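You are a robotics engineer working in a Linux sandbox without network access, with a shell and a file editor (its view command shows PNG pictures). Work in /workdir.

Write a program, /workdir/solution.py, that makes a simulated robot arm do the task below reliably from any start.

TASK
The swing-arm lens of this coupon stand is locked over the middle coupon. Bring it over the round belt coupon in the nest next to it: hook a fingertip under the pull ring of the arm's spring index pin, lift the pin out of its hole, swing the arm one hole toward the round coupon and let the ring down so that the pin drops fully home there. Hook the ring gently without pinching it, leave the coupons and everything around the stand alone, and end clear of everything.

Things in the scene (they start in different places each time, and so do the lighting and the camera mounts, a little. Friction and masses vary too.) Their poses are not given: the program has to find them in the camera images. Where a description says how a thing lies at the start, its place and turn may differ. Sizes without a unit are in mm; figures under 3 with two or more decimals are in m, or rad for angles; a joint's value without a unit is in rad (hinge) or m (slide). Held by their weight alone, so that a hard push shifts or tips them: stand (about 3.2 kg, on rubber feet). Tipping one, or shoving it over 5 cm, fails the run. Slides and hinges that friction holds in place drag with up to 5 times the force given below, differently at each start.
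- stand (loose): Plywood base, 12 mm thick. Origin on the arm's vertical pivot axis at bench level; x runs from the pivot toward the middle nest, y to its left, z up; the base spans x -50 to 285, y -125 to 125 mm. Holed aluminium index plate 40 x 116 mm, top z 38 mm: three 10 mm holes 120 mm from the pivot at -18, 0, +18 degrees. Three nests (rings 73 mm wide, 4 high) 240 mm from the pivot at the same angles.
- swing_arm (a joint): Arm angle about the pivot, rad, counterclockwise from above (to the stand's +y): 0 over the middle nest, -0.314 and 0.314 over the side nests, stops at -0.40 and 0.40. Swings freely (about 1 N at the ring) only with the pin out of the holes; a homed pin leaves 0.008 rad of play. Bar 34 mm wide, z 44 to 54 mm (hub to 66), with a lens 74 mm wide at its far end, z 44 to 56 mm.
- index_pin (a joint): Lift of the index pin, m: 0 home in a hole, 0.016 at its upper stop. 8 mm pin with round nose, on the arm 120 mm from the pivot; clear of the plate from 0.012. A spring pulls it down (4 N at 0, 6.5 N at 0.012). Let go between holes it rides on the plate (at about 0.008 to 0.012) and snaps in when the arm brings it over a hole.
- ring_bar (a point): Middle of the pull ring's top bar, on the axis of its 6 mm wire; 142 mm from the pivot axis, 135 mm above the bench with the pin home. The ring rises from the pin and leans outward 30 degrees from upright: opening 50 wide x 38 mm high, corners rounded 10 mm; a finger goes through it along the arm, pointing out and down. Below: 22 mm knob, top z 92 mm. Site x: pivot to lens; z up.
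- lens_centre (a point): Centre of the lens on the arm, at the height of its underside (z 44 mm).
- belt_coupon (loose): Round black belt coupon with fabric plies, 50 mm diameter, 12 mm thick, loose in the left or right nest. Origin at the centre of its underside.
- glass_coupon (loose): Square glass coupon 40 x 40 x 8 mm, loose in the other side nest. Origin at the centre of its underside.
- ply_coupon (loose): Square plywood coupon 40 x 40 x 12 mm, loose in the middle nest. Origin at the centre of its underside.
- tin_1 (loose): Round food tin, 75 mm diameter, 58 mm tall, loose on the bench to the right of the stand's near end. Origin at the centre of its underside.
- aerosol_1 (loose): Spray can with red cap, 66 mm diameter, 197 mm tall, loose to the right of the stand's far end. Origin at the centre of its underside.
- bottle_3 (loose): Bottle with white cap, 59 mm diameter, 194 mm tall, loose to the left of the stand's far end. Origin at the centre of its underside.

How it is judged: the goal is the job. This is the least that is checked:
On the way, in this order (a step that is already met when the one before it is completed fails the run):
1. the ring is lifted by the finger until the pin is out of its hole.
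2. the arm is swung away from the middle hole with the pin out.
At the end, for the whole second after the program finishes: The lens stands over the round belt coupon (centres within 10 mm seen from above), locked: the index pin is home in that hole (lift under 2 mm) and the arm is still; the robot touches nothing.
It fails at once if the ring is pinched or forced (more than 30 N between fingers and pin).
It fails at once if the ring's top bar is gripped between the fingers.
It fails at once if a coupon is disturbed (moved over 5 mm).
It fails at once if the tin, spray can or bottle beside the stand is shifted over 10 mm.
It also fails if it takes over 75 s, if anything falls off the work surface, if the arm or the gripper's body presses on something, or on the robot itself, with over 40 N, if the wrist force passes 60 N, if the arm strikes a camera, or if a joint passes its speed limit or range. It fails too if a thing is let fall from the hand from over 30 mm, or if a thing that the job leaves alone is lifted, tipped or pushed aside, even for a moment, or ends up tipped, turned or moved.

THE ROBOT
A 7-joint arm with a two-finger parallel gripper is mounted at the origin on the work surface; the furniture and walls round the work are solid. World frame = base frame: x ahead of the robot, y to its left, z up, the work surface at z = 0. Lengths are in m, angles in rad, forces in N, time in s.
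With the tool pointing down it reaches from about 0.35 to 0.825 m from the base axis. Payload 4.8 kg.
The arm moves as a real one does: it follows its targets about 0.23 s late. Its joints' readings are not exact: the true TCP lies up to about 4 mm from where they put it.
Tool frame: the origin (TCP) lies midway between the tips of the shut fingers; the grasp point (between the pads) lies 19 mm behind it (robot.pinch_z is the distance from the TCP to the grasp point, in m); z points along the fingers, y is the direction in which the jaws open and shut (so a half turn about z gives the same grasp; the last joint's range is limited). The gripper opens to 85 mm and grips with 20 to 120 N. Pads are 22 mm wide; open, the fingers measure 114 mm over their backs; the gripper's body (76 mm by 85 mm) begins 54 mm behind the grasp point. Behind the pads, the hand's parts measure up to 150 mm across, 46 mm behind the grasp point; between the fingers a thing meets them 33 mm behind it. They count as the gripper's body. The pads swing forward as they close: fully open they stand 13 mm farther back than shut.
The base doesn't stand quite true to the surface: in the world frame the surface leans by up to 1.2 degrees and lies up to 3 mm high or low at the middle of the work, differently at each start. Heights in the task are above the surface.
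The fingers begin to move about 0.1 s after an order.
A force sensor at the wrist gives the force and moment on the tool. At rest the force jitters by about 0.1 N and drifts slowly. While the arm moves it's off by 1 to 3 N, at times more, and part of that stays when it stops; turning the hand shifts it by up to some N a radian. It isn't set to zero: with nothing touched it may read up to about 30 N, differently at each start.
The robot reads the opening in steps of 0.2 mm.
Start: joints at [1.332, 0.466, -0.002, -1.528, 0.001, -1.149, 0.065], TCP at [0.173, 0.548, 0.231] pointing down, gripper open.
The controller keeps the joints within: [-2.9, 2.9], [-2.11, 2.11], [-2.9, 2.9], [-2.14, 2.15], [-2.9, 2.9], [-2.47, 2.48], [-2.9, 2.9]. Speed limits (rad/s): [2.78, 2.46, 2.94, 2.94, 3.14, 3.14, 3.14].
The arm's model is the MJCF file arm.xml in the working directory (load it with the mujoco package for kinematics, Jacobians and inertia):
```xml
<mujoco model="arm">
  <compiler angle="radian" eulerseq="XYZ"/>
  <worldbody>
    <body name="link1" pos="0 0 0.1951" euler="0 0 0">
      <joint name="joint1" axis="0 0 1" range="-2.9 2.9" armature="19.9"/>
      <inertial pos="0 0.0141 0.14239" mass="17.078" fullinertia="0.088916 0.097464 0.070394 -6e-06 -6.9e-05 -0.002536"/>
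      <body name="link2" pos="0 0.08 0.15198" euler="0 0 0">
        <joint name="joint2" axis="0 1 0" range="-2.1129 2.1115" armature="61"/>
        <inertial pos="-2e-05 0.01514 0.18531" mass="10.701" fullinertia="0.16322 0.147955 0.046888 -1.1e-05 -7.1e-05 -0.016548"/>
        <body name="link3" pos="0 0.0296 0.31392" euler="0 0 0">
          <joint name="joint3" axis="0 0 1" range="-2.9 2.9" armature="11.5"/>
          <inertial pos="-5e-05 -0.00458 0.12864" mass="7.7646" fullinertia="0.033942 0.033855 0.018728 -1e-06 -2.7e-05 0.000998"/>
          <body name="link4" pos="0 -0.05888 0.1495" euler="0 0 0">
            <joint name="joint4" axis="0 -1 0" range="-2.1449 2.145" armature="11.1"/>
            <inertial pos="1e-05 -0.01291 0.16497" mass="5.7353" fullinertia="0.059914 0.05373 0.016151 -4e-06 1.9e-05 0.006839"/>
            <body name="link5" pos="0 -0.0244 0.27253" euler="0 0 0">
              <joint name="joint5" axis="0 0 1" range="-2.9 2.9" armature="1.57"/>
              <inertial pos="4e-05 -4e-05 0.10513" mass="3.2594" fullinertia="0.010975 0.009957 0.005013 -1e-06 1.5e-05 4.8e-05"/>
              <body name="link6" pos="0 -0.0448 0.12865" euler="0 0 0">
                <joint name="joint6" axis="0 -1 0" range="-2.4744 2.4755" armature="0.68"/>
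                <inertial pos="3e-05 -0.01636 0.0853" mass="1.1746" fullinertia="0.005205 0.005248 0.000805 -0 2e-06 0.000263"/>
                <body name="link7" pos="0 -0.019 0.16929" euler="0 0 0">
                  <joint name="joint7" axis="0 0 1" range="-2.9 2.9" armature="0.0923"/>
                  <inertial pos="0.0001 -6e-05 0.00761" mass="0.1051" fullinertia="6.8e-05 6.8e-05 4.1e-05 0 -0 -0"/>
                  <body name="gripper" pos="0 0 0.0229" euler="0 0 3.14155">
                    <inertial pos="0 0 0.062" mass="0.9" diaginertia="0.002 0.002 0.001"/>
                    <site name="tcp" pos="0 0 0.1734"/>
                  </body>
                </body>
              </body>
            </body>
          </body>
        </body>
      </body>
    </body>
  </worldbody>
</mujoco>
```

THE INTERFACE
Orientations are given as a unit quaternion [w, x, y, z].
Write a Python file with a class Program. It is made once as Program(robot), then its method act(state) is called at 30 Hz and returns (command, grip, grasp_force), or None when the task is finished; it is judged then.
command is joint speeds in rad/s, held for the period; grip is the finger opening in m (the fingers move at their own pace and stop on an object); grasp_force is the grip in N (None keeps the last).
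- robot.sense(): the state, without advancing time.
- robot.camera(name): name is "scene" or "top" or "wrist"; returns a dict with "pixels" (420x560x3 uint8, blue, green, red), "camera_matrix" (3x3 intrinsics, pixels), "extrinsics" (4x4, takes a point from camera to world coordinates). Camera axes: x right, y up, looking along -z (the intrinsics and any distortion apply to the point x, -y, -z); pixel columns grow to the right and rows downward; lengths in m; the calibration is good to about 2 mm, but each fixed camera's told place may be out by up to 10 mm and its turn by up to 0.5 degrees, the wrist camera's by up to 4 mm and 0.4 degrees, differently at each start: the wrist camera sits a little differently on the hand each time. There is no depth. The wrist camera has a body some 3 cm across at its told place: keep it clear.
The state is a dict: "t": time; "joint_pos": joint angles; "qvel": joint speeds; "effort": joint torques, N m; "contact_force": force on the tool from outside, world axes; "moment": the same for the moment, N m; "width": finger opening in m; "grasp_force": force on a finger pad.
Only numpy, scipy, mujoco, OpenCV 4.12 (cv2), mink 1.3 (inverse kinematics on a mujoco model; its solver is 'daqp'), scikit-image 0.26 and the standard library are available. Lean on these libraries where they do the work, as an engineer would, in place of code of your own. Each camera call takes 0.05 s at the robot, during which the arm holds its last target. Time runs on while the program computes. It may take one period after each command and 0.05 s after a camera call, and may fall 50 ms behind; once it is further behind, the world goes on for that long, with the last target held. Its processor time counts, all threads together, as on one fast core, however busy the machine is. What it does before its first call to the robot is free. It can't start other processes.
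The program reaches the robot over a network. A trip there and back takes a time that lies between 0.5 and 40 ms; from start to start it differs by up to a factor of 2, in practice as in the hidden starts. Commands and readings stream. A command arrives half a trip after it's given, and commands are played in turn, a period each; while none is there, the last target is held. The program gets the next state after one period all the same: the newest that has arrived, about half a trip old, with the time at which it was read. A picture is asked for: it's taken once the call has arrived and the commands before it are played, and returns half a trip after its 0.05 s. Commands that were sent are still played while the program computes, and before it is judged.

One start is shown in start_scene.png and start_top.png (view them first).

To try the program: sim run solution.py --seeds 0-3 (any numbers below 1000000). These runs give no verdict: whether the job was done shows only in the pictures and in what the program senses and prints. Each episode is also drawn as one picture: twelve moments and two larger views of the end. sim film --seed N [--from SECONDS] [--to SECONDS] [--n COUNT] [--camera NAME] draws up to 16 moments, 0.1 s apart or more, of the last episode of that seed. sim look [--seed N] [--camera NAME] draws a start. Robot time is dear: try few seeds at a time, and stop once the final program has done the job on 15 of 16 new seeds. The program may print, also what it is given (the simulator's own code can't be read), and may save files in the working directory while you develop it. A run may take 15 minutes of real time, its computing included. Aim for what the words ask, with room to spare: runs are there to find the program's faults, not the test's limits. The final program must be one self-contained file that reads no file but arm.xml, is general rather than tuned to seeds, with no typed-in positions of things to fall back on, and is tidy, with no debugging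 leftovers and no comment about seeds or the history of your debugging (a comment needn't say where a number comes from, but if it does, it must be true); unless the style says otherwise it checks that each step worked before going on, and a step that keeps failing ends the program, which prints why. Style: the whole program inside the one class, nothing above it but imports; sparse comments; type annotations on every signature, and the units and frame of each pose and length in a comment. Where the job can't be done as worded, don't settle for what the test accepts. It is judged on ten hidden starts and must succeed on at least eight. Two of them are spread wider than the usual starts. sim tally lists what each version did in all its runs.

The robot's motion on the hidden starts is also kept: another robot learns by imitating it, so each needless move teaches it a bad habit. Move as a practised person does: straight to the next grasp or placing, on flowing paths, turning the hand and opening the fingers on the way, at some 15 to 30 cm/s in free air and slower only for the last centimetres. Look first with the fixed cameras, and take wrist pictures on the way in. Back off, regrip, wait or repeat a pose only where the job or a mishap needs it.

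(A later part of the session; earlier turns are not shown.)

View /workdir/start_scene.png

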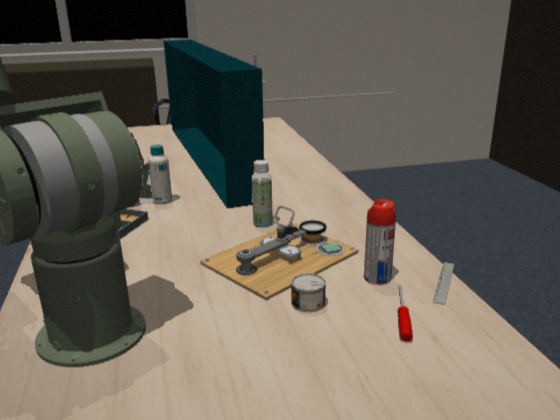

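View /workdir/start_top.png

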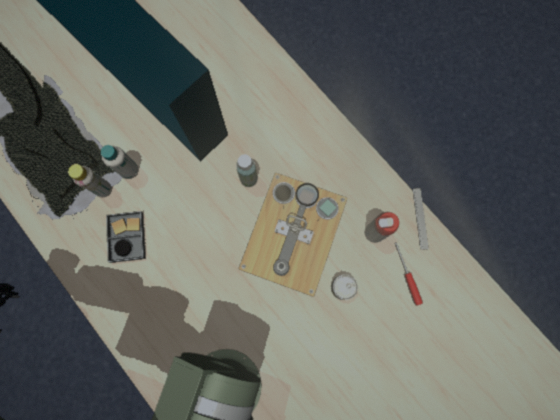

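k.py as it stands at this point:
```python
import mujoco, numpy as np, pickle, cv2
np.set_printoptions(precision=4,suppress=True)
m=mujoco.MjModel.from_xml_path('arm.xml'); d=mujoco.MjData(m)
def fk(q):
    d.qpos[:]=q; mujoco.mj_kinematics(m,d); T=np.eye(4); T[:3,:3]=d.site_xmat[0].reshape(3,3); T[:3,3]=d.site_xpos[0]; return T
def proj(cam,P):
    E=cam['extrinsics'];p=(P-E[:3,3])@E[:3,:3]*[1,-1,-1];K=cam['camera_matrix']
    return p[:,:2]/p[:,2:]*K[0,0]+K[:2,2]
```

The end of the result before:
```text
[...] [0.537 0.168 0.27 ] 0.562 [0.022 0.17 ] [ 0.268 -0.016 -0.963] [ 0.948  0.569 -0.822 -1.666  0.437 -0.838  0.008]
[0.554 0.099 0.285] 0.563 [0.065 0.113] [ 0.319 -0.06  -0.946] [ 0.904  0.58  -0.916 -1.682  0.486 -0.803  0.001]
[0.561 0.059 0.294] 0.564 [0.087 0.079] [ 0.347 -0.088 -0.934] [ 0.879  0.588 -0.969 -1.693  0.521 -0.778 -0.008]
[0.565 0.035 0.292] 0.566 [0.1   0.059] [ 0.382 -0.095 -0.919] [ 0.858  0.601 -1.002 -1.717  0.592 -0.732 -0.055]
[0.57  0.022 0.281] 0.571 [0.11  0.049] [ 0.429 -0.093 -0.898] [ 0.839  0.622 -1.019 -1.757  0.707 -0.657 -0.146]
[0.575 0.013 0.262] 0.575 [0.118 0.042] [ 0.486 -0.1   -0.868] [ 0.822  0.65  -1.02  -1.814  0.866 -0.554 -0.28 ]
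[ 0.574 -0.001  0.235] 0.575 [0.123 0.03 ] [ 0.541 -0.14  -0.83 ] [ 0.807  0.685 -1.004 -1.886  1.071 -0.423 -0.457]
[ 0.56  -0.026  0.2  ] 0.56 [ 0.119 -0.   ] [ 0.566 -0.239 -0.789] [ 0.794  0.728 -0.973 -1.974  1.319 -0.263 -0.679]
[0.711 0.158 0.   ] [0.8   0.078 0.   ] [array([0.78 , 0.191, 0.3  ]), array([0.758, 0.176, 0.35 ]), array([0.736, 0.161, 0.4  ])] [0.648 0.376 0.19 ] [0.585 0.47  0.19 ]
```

```bash
cd /workdir; sim run hover.py --seeds 0-2; ls data pics; python -c "
from k import *
import glob
o=[]
for f in sorted(glob.glob('data/h*.pkl')):
  D=pickle.load(open(f,'rb'));o.append(np.hstack([D['pics'][i][0]['pixels'] for i in (1,3,5,6)]))
  for c,s0,s1,q in D['pics']: print(s0['t'],s1['t'])
cv2.imwrite('m.png',np.vstack(o))"
```

View /workdir/m.png

```text
seed 0: ran (11.13 s)
  peaks (forces smoothed over 0.04 s; joint_speed as a share of its limit): {'wrist_N': 0.82, 'joint_speed': 0.43}
  printed:
    [ 0.42825086 -0.1236905 ] 53.14355001955063 [ 0.17  0.55 -0.75 -1.97  1.47 -0.4  -1.37]
seed 1: ran (10.71 s)
  peaks (forces smoothed over 0.04 s; joint_speed as a share of its limit): {'wrist_N': 0.78, 'joint_speed': 0.4}
  printed:
    [ 0.39205175 -0.10238739] 52.452789432572416 [ 0.01  0.51 -0.66 -1.97  1.39 -0.77 -1.88]
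seed 2: ran (11.24 s, 0.05 s of it while the program computed)
  peaks (forces smoothed over 0.04 s; joint_speed as a share of its limit): {'wrist_N': 0.77, 'joint_speed': 0.43}
  printed:
    [ 0.44599025 -0.14157418] 51.91537216007531 [ 0.04  0.53 -0.65 -1.94  1.47 -0.43 -1.49]
seed 0 drawn, picture: /workdir/pics/film_5_0.png
seed 1 drawn, picture: /workdir/pics/film_5_1.png
seed 2 drawn, picture: /workdir/pics/film_5_2.png
3 run
data:
c0.pkl
c1.pkl
h17842164.pkl
h17842711.pkl
h17844320.pkl

pics:
film_5_0.png
film_5_1.png
film_5_2.png
look_1.png
look_2.png
look_3.png
look_4.png
look_5.png
look_6.png
look_7.png
look_8.png
0.0 0.175
2.5417 2.6083
2.975 3.0417
3.3417 3.4083
3.8083 3.875
5.275 5.3417
9.3417 9.4083
0.0 0.1833
2.9833 3.0417
3.4083 3.475
3.775 3.8417
4.2417 4.3
5.7 5.7667
9.7667 9.8333
0.0 0.1833
3.1333 3.1917
3.5583 3.625
3.925 3.9833
4.35 4.4167
5.8167 5.8833
9.8833 9.9417
```

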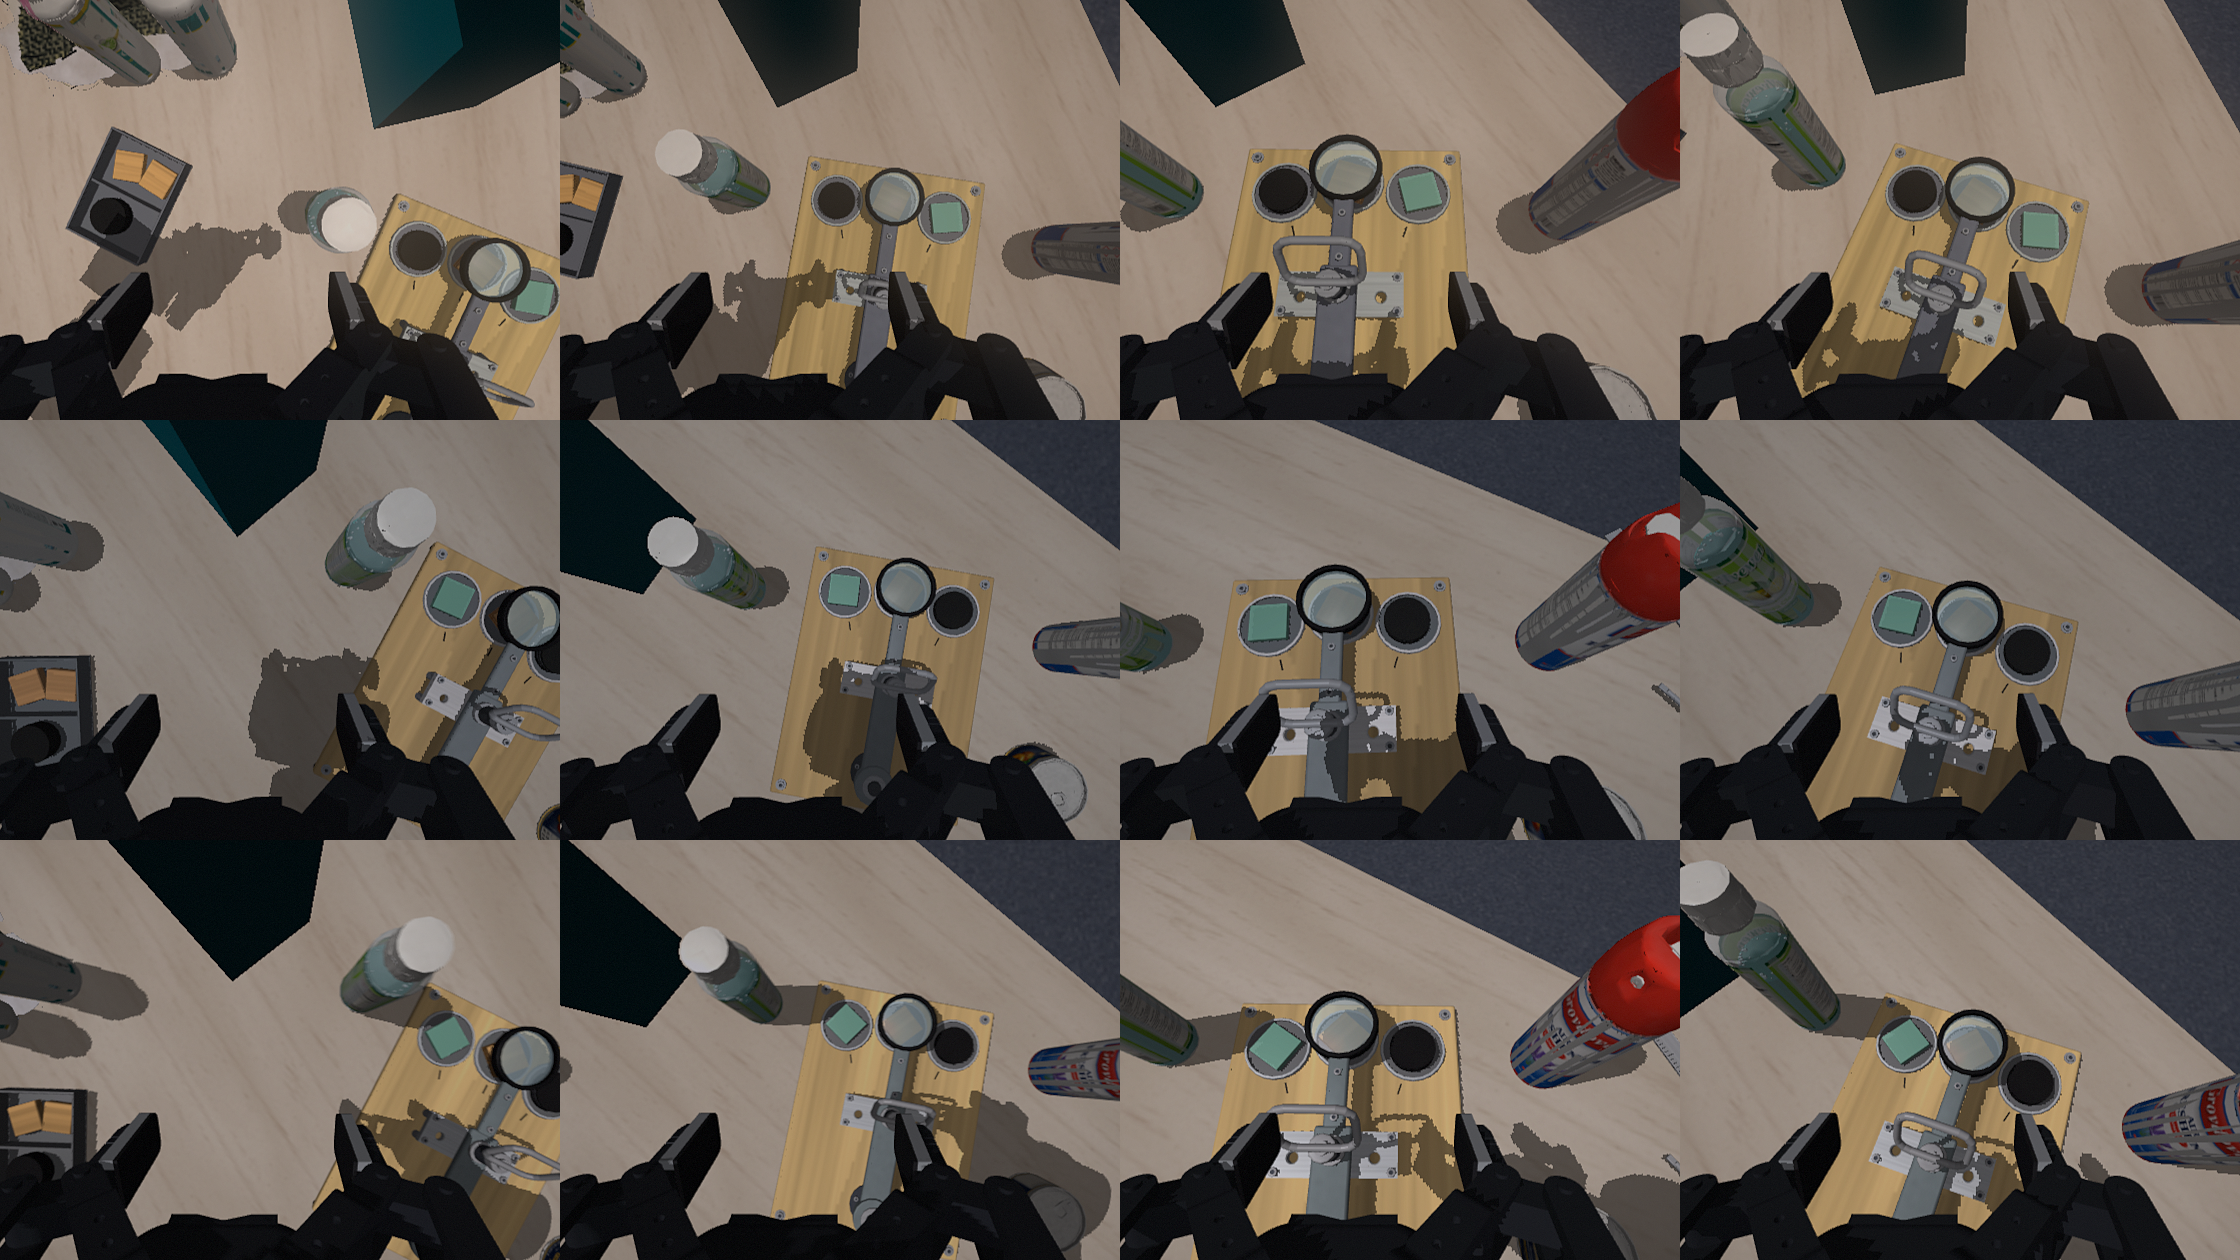

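```bash
cd /workdir; python -c "import matplotlib; print(matplotlib.__version__)"; cat > pl.py <<'E'
import cv2,numpy as np
def plot(t,Y,title,w=700,h=260):
    im=np.full((h,w,3),255,'u1');Y=np.array(Y).reshape(len(t),-1);lo,hi=Y.min()-1e-9,Y.max()+1e-9
    X=lambda a:(50+(a-t[0])/(t[-1]-t[0])*(w-60));F=lambda a:(h-20-(a-lo)/(hi-lo)*(h-40))
    for a in range(int(t[0])+1,int(t[-1])+1): cv2.line(im,(int(X(a)),0),(int(X(a)),h),(225,)*3);cv2.putText(im,str(a),(int(X(a)),h-5),0,.4,(0,0,0))
    st=10**np.floor(np.log10((hi-lo)/3));st*=2 if (hi-lo)/st>12 else 1
    for a in np.arange(np.ceil(lo/st)*st,hi,st): cv2.line(im,(50,int(F(a))),(w,int(F(a))),(225,)*3);cv2.putText(im,f'{a:.3g}',(0,int(F(a))),0,.35,(0,0,0))
    for k in range(Y.shape[1]): cv2.polylines(im,[np.c_[X(t),F(Y[:,k])].astype('i4')],False,[(0,0,255),(0,160,0),(255,0,0),(0,0,0),(200,0,200),(200,200,0),(0,200,200)][k],1,cv2.LINE_AA)
    cv2.putText(im,title,(60,14),0,.5,(0,0,0));return im
E
python -c "
from k import *;from pl import *
import glob
o=[]
for f in sorted(glob.glob('data/h*.pkl')):
  D=pickle.load(open(f,'rb'));L=D['log'];t=np.array([s['t'] for s,q in L]);F=np.array([s['contact_force'] for s,q in L]);M=np.array([s['moment'] for s,q in L])
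  P=np.array([fk(s['joint_pos'])[:3,3] for s,q in L]);C=np.array([fk(q)[:3,3] for s,q in L])
  k=t>5
  o.append(np.vstack([plot(t,F-F[0],'F'),plot(t,M-M[0],'M'),plot(t,np.array([s['qvel'] for s,q in L]),'qv'),plot(t[k],(P-C)[k]*1e3,'err'),plot(t[k],np.c_[P[k,2],C[k,2]]*1e3,'z')]))
cv2.imwrite('m.png',np.hstack(o))"
```

View /workdir/m.png

View /workdir/pics/film_5_1.png

```text
Traceback (most recent call last):
  File "<string>", line 1, in <module>
    import matplotlib; print(matplotlib.__version__)
    ^^^^^^^^^^^^^^^^^
ModuleNotFoundError: No module named 'matplotlib'
```

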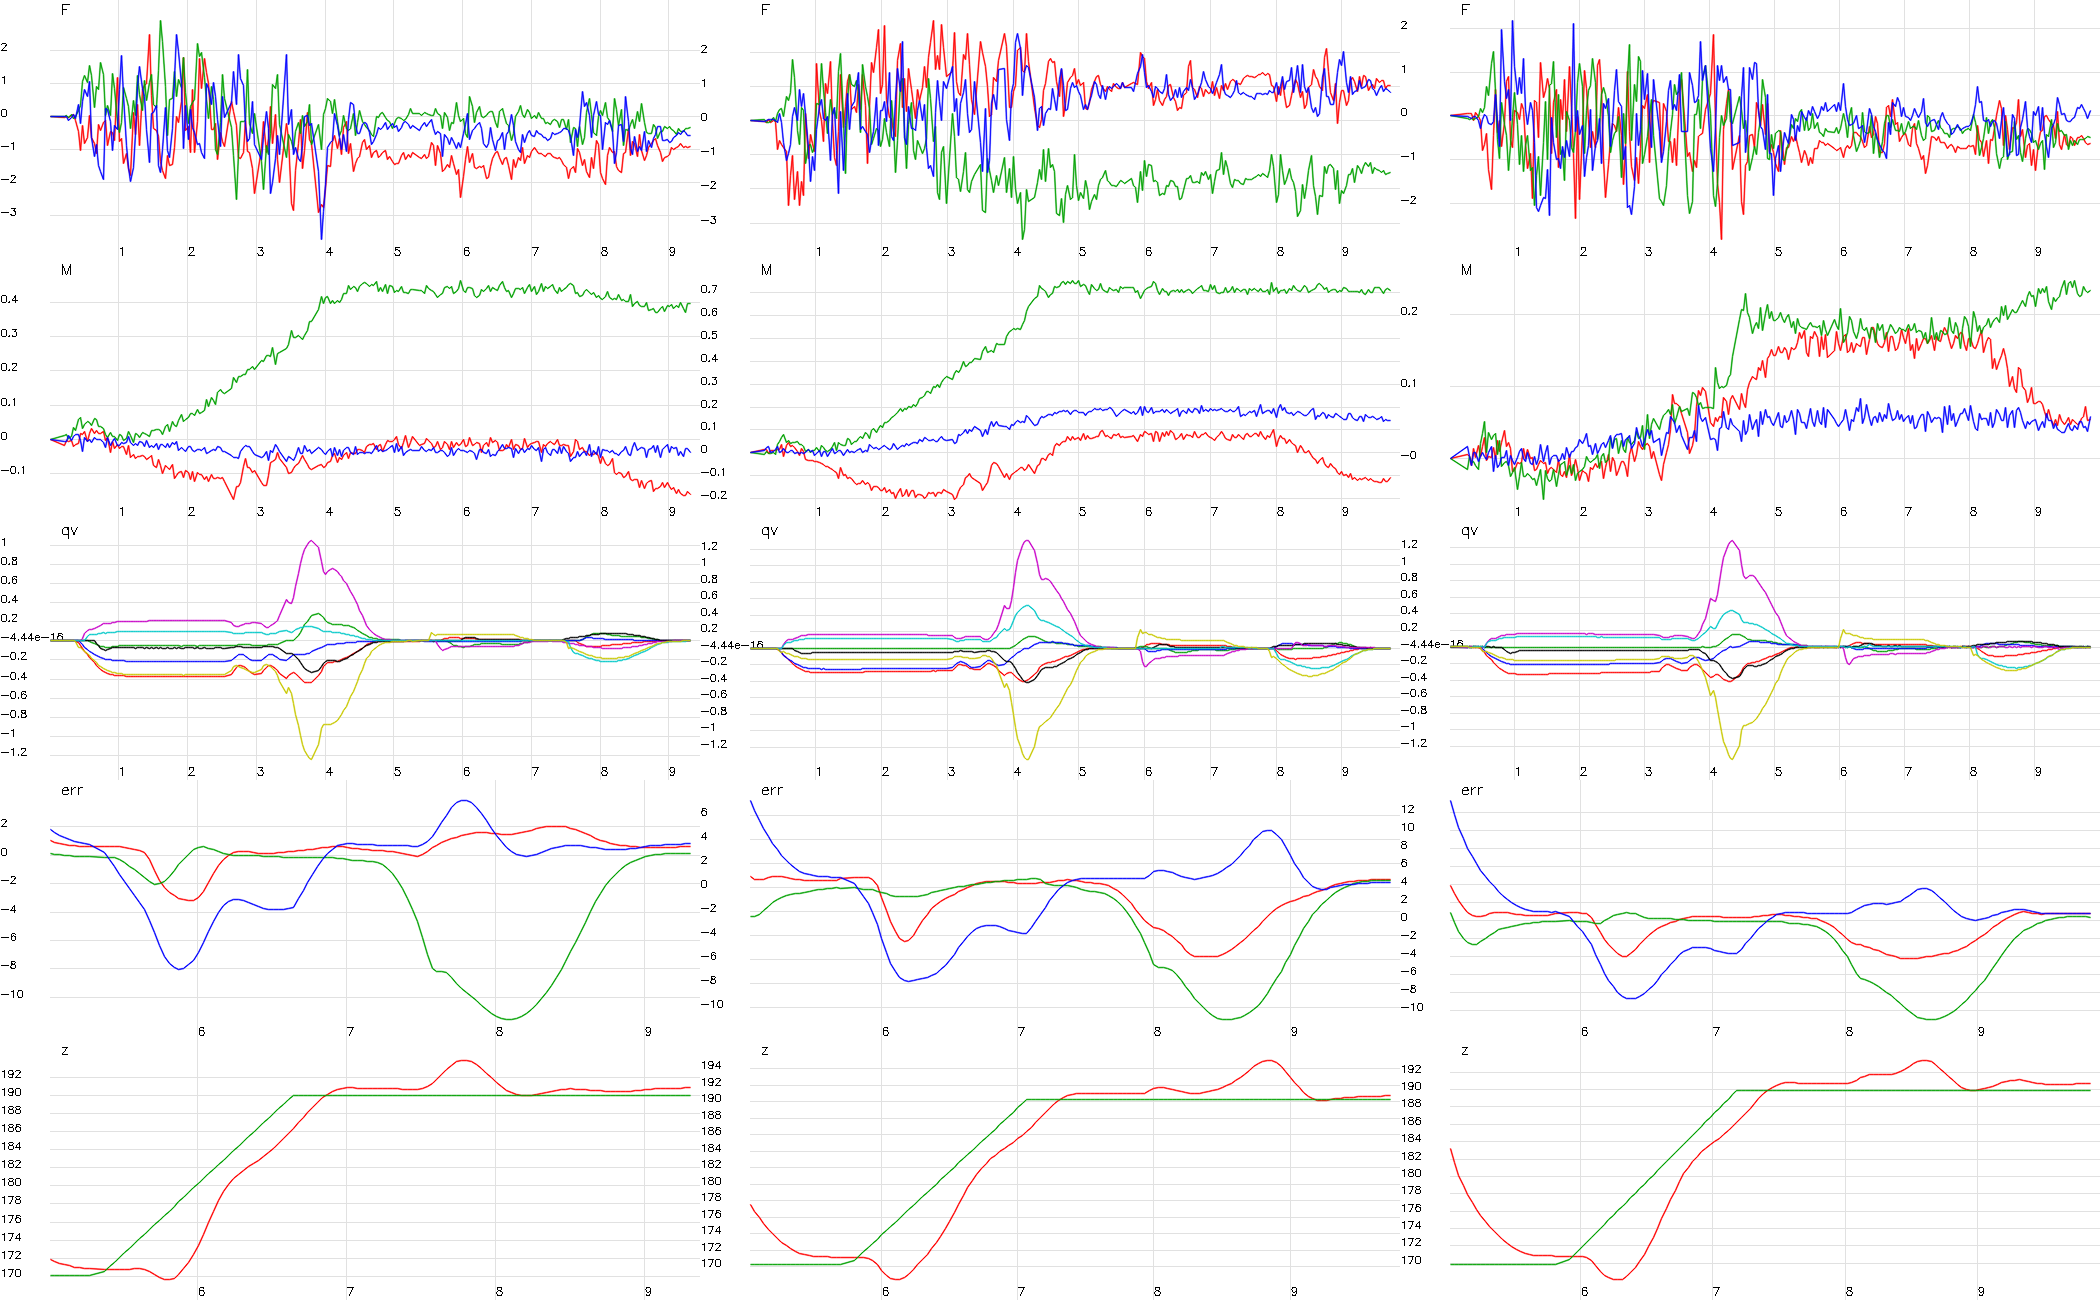

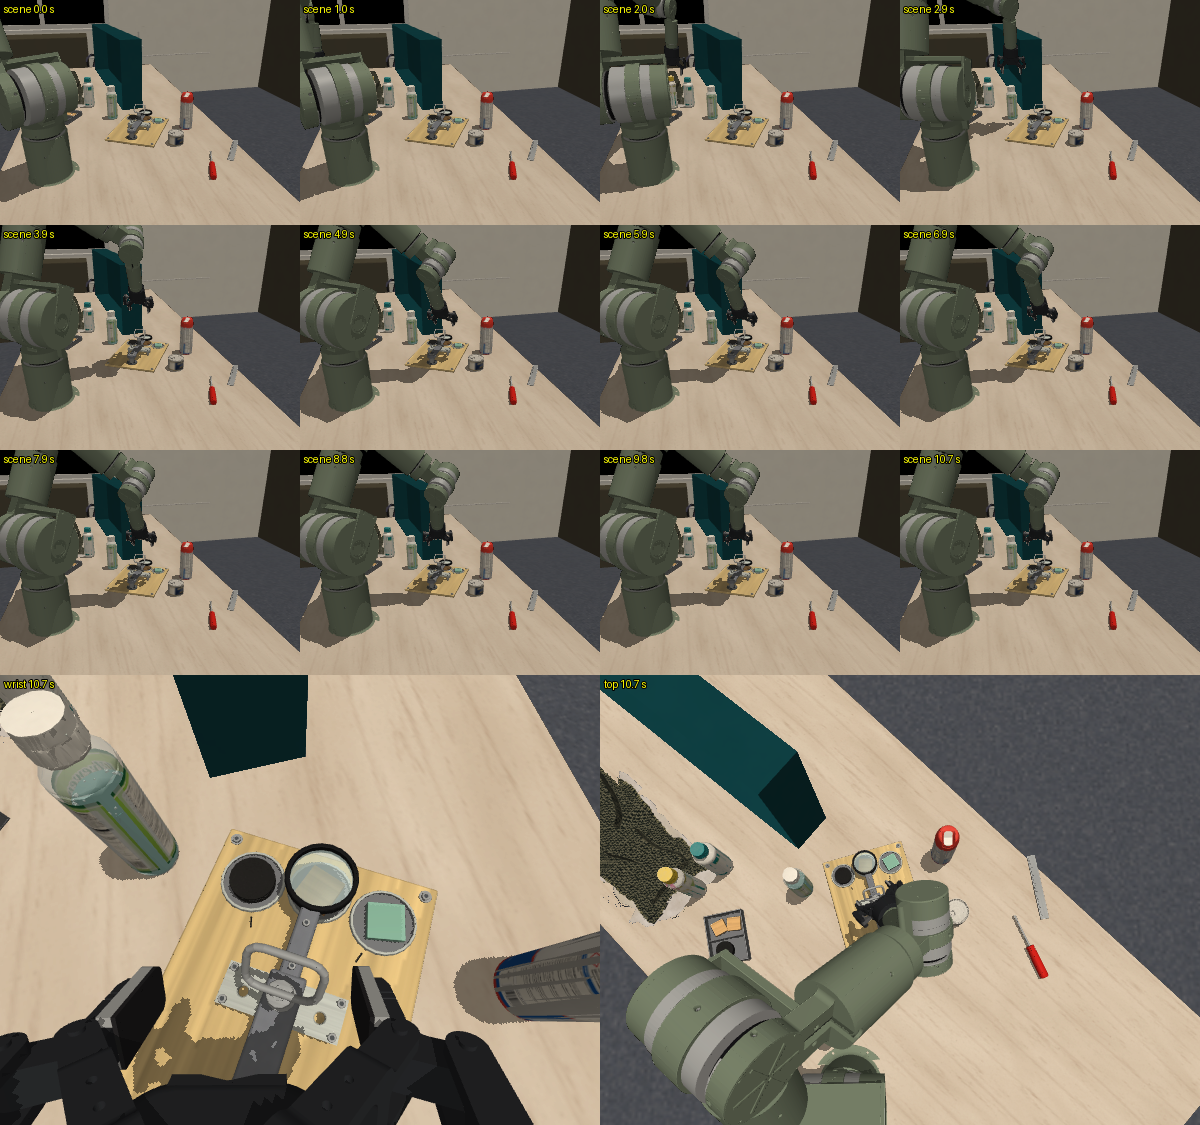

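```bash
cd /workdir; python -c "
from k import *;from pl import *
import glob
o=[]
for f in sorted(glob.glob('data/h*.pkl')):
  D=pickle.load(open(f,'rb'));L=D['log'];t=np.array([s['t'] for s,q in L]);Q=np.array([s['joint_pos'] for s,q in L]);C=np.array([q for s,q in L])
  k=t>5.2
  o.append(np.vstack([plot(t[k],(np.c_[Q[k,j],C[k,j]]-C[k,j][0])*1e3,f'q{j+1}',h=210) for j in range(7)]))
  print(np.unique(np.diff(t).round(4),return_counts=True))
cv2.imwrite('m.png',np.hstack(o))"
```

View /workdir/m.png

```text
(array([0.0333, 0.0334, 0.1   , 0.2083]), array([172,  86,   5,   1]))
(array([0.0333, 0.0334, 0.0916, 0.0917, 0.1   , 0.2167]), array([181,  90,   1,   1,   3,   1]))
(array([0.0333, 0.0334, 0.0917, 0.1   , 0.2667]), array([183,  90,   2,   3,   1]))
```

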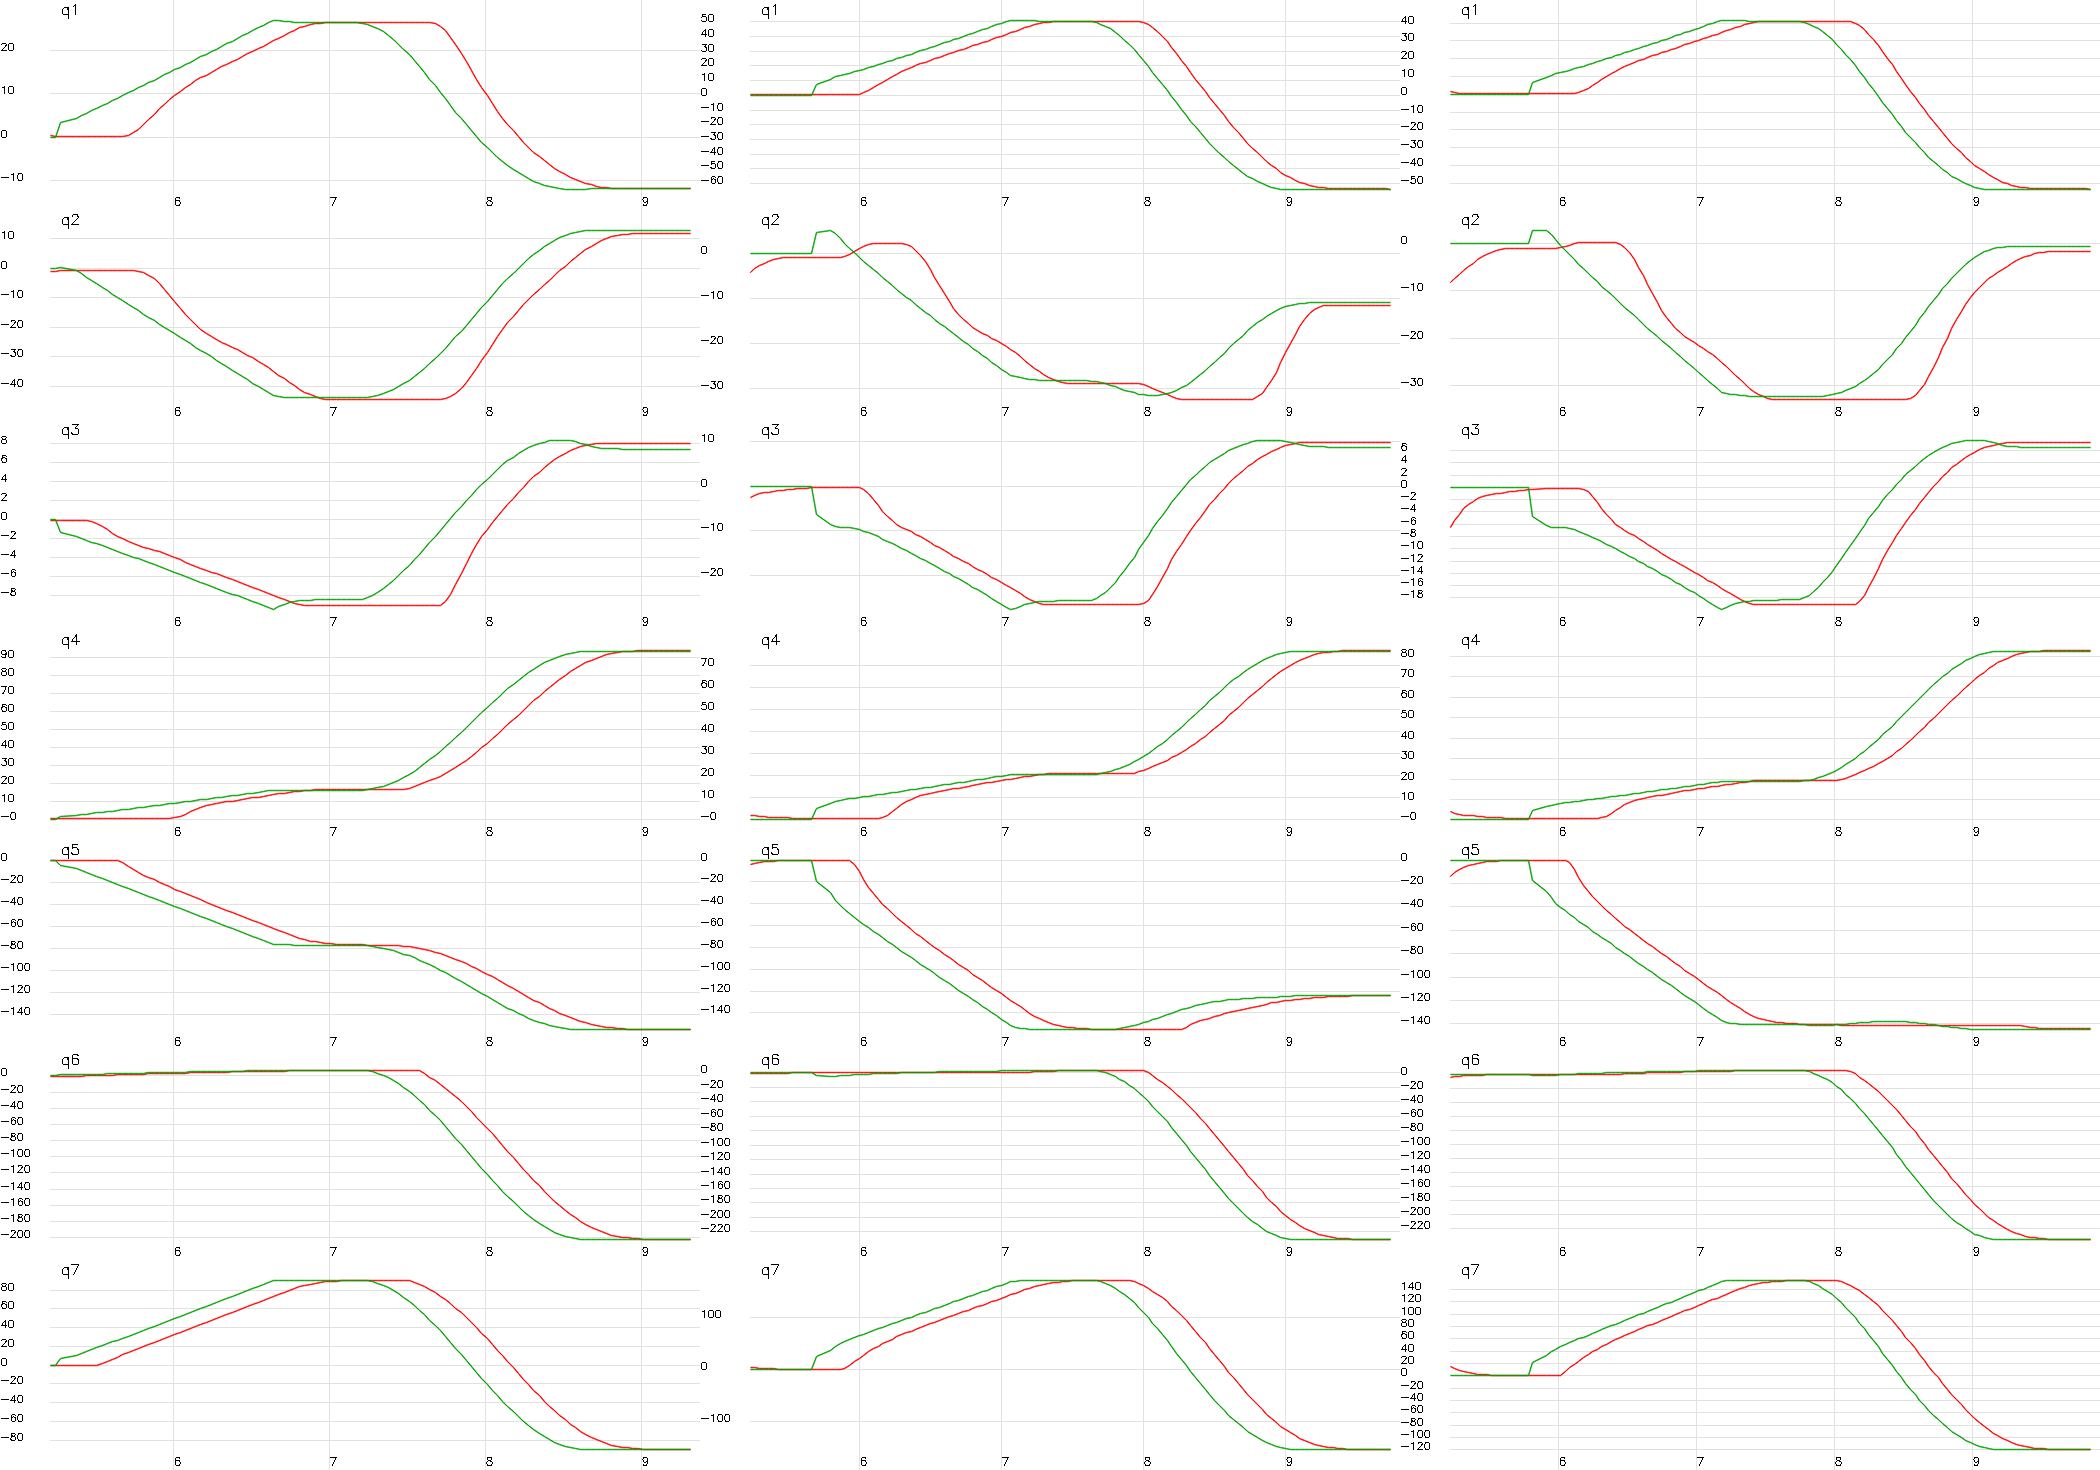

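```bash
cd /workdir; cat > t4.py <<'E'
from k import *;from pl import *
import glob
o=[]
for f in sorted(glob.glob('data/h*.pkl')):
  D=pickle.load(open(f,'rb'));L=D['log'];t=np.array([s['t'] for s,q in L]);Q=np.array([s['joint_pos'] for s,q in L]);C=np.array([q for s,q in L]);E=np.array([s['effort'] for s,q in L]);V=np.array([s['qvel'] for s,q in L])
  G=[]
  for q in Q: d.qpos[:]=q;d.qvel[:]=0;mujoco.mj_forward(m,d);G.append(d.qfrc_bias.copy())
  E=E-G;k=t>0
  o.append(np.vstack([plot(t[k],np.c_[E[k,j],np.clip(V[k,j]*20,-1,1)*E[k,j].std()],f'q{j+1}',h=210) for j in range(7)]))
cv2.imwrite('m.png',np.hstack(o))
E
python t4.py
```

View /workdir/m.png

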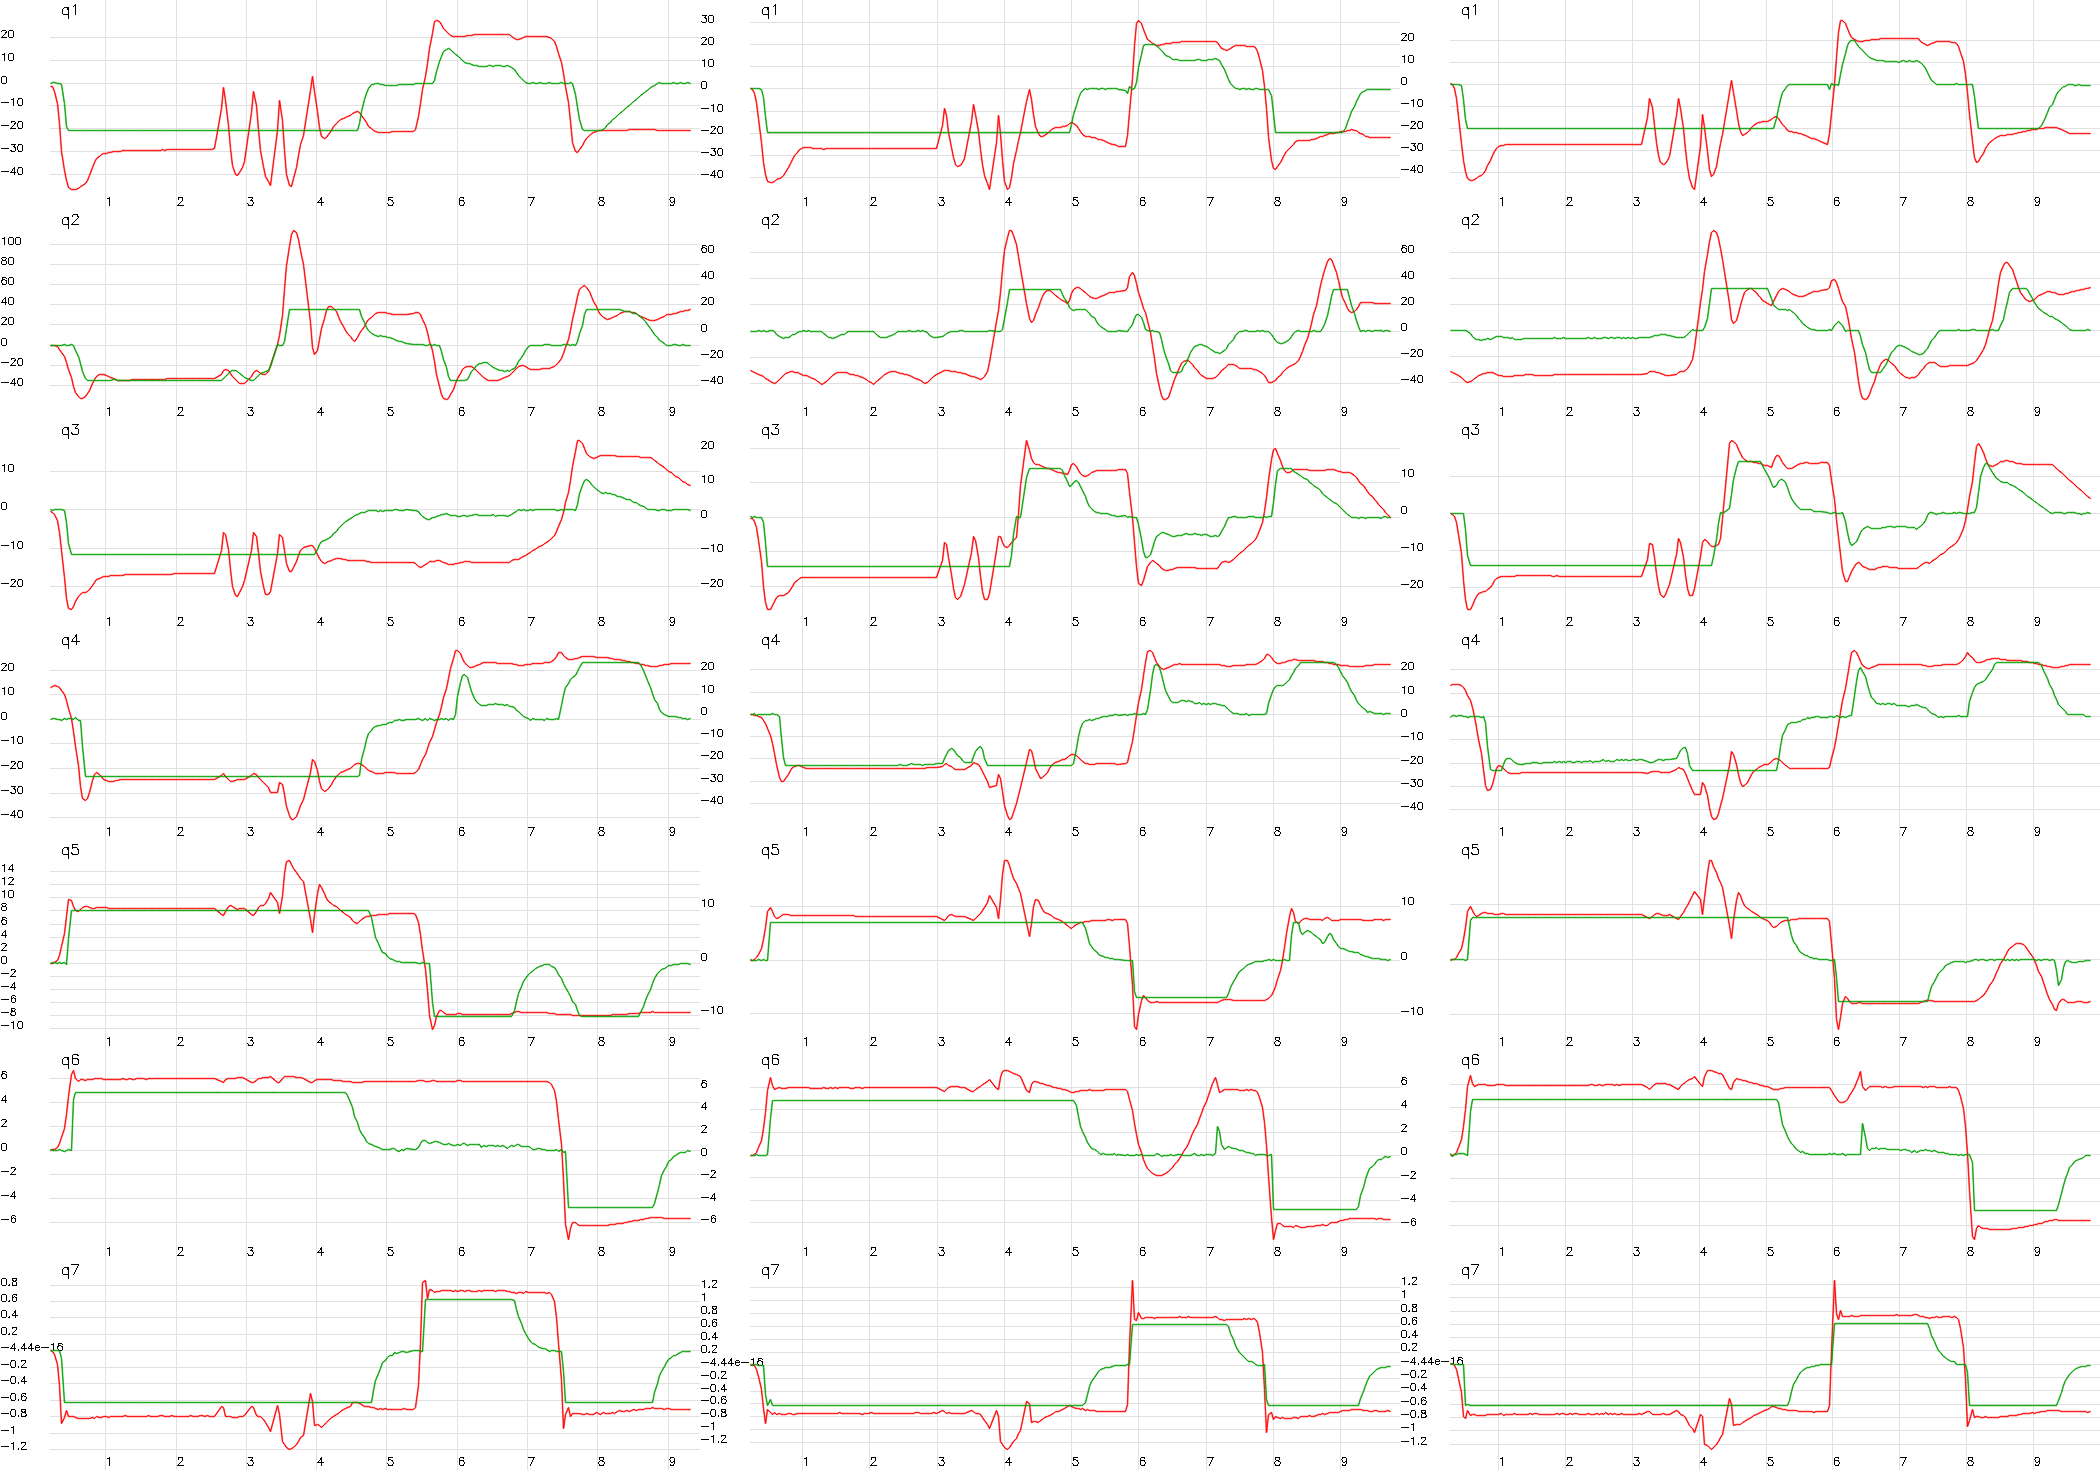

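```bash
cd /workdir; cat > t5.py <<'E'
from k import *;from pl import *
import glob
from scipy.signal import lfilter
from scipy.optimize import least_squares
for f in sorted(glob.glob('data/h*.pkl')):
  D=pickle.load(open(f,'rb'));L=D['log'];t=np.array([s['t'] for s,q in L]);Q=np.array([s['joint_pos'] for s,q in L]);C=np.array([q for s,q in L]);E=np.array([s['effort'] for s,q in L]);V=np.array([s['qvel'] for s,q in L])
  G=[]
  for q in Q: d.qpos[:]=q;d.qvel[:]=0;mujoco.mj_forward(m,d);G.append(d.qfrc_bias.copy())
  E=E-G;h=.002;tt=np.arange(0,t[-1]+.1,h)
  tc=np.c_[t[1:]-1/30,t[1:]-1e-6].ravel()
  k=t>D['pics'][5][2]['t']+.05
  from scipy.interpolate import CubicHermiteSpline as H
  for j in range(7):
    cj=np.c_[np.r_[C[0,j],C[:-2,j]],C[:-1,j]].ravel()
    qq=np.interp(tt,t,Q[:,j])
    def res(p,full=False):
        r=np.interp(tt-p[0],tc,cj)-C[0,j]
        for tau in p[1:]:
            a=np.exp(-h/tau);r=lfilter([1-a],[1,-a],r)
        r+=C[0,j];e=r-qq;S=lambda x:np.interp(t[k],tt,x)
        A=np.c_[S(r)-Q[k,j],S(np.cumsum(e)*h),S(np.gradient(r,h)),-V[k,j],t[k],np.ones(k.sum())]
        x=np.linalg.lstsq(A,E[k,j],rcond=None)[0]
        return x if full else A@x-E[k,j]
    r=min((least_squares(res,p0,bounds=([0,.002,.002],[.3,.3,.3]),diff_step=1e-2) for p0 in([.1,.1,.01],[.03,.1,.08],[.18,.02,.01])),key=lambda r:r.cost)
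    x=res(r.x,True);print(j+1,r.x,x[:4].round(0),round(x[4]/x[1]*1e3,2),r.fun.std().round(3))
E
python t5.py
```

```text
1 [0.0472 0.1158 0.0664] [ 5846. 23522.   502.   511.] -0.02 0.169
2 [0.0497 0.1131 0.0666] [ 7970. 32054.   652.   650.] -0.73 0.258
3 [0.0465 0.0909 0.0909] [ 4624. 18066.   219.   212.] -0.07 0.091
4 [0.0443 0.0926 0.0927] [ 3888. 15629.   193.   189.] 0.69 0.088
5 [0.0424 0.1078 0.0793] [1580. 6361.   38.   39.] -0.06 0.018
6 [0.045  0.1212 0.0634] [1394. 5556.   26.   29.] -0.0 0.02
7 [0.0428 0.1145 0.0724] [ 397. 1611.    2.    3.] 0.0 0.005
1 [0.0465 0.1254 0.0582] [ 5937. 23601.   478.   503.] 0.02 0.393
2 [0.0451 0.0883 0.0889] [ 5688. 19114.   746.   454.] -1.12 3.72
3 [0.0495 0.1624 0.0213] [ 4586. 18779.   140.   205.] -0.13 0.297
4 [0.0513 0.1339 0.0459] [ 3894. 15722.   172.   191.] 0.69 0.114
5 [0.0493 0.0751 0.0769] [1363. 2141.   25.   30.] 0.46 1.007
6 [0.0245 0.1044 0.1044] [1394. 5756.   15.   26.] -0.0 0.279
7 [0.0342 0.1115 0.0852] [ 375. 1920.    0.    2.] 0.05 0.036
1 [0.0482 0.1045 0.0767] [ 5850. 23453.   515.   510.] 0.0 0.198
2 [0.0476 0.0907 0.0907] [ 7959. 31797.   661.   644.] -0.74 0.249
3 [0.0452 0.1196 0.0644] [ 4614. 18491.   208.   221.] -0.08 0.102
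4 [0.0482 0.1222 0.0592] [ 3895. 15670.   182.   190.] 0.68 0.094
5 [0.0443 0.1215 0.0638] [1575. 6335.   35.   39.] -0.06 0.033
6 [0.0449 0.1179 0.0668] [1393. 5586.   26.   28.] -0.01 0.017
7 [0.0422 0.1134 0.074 ] [ 398. 1592.    2.    2.] 0.0 0.006
```

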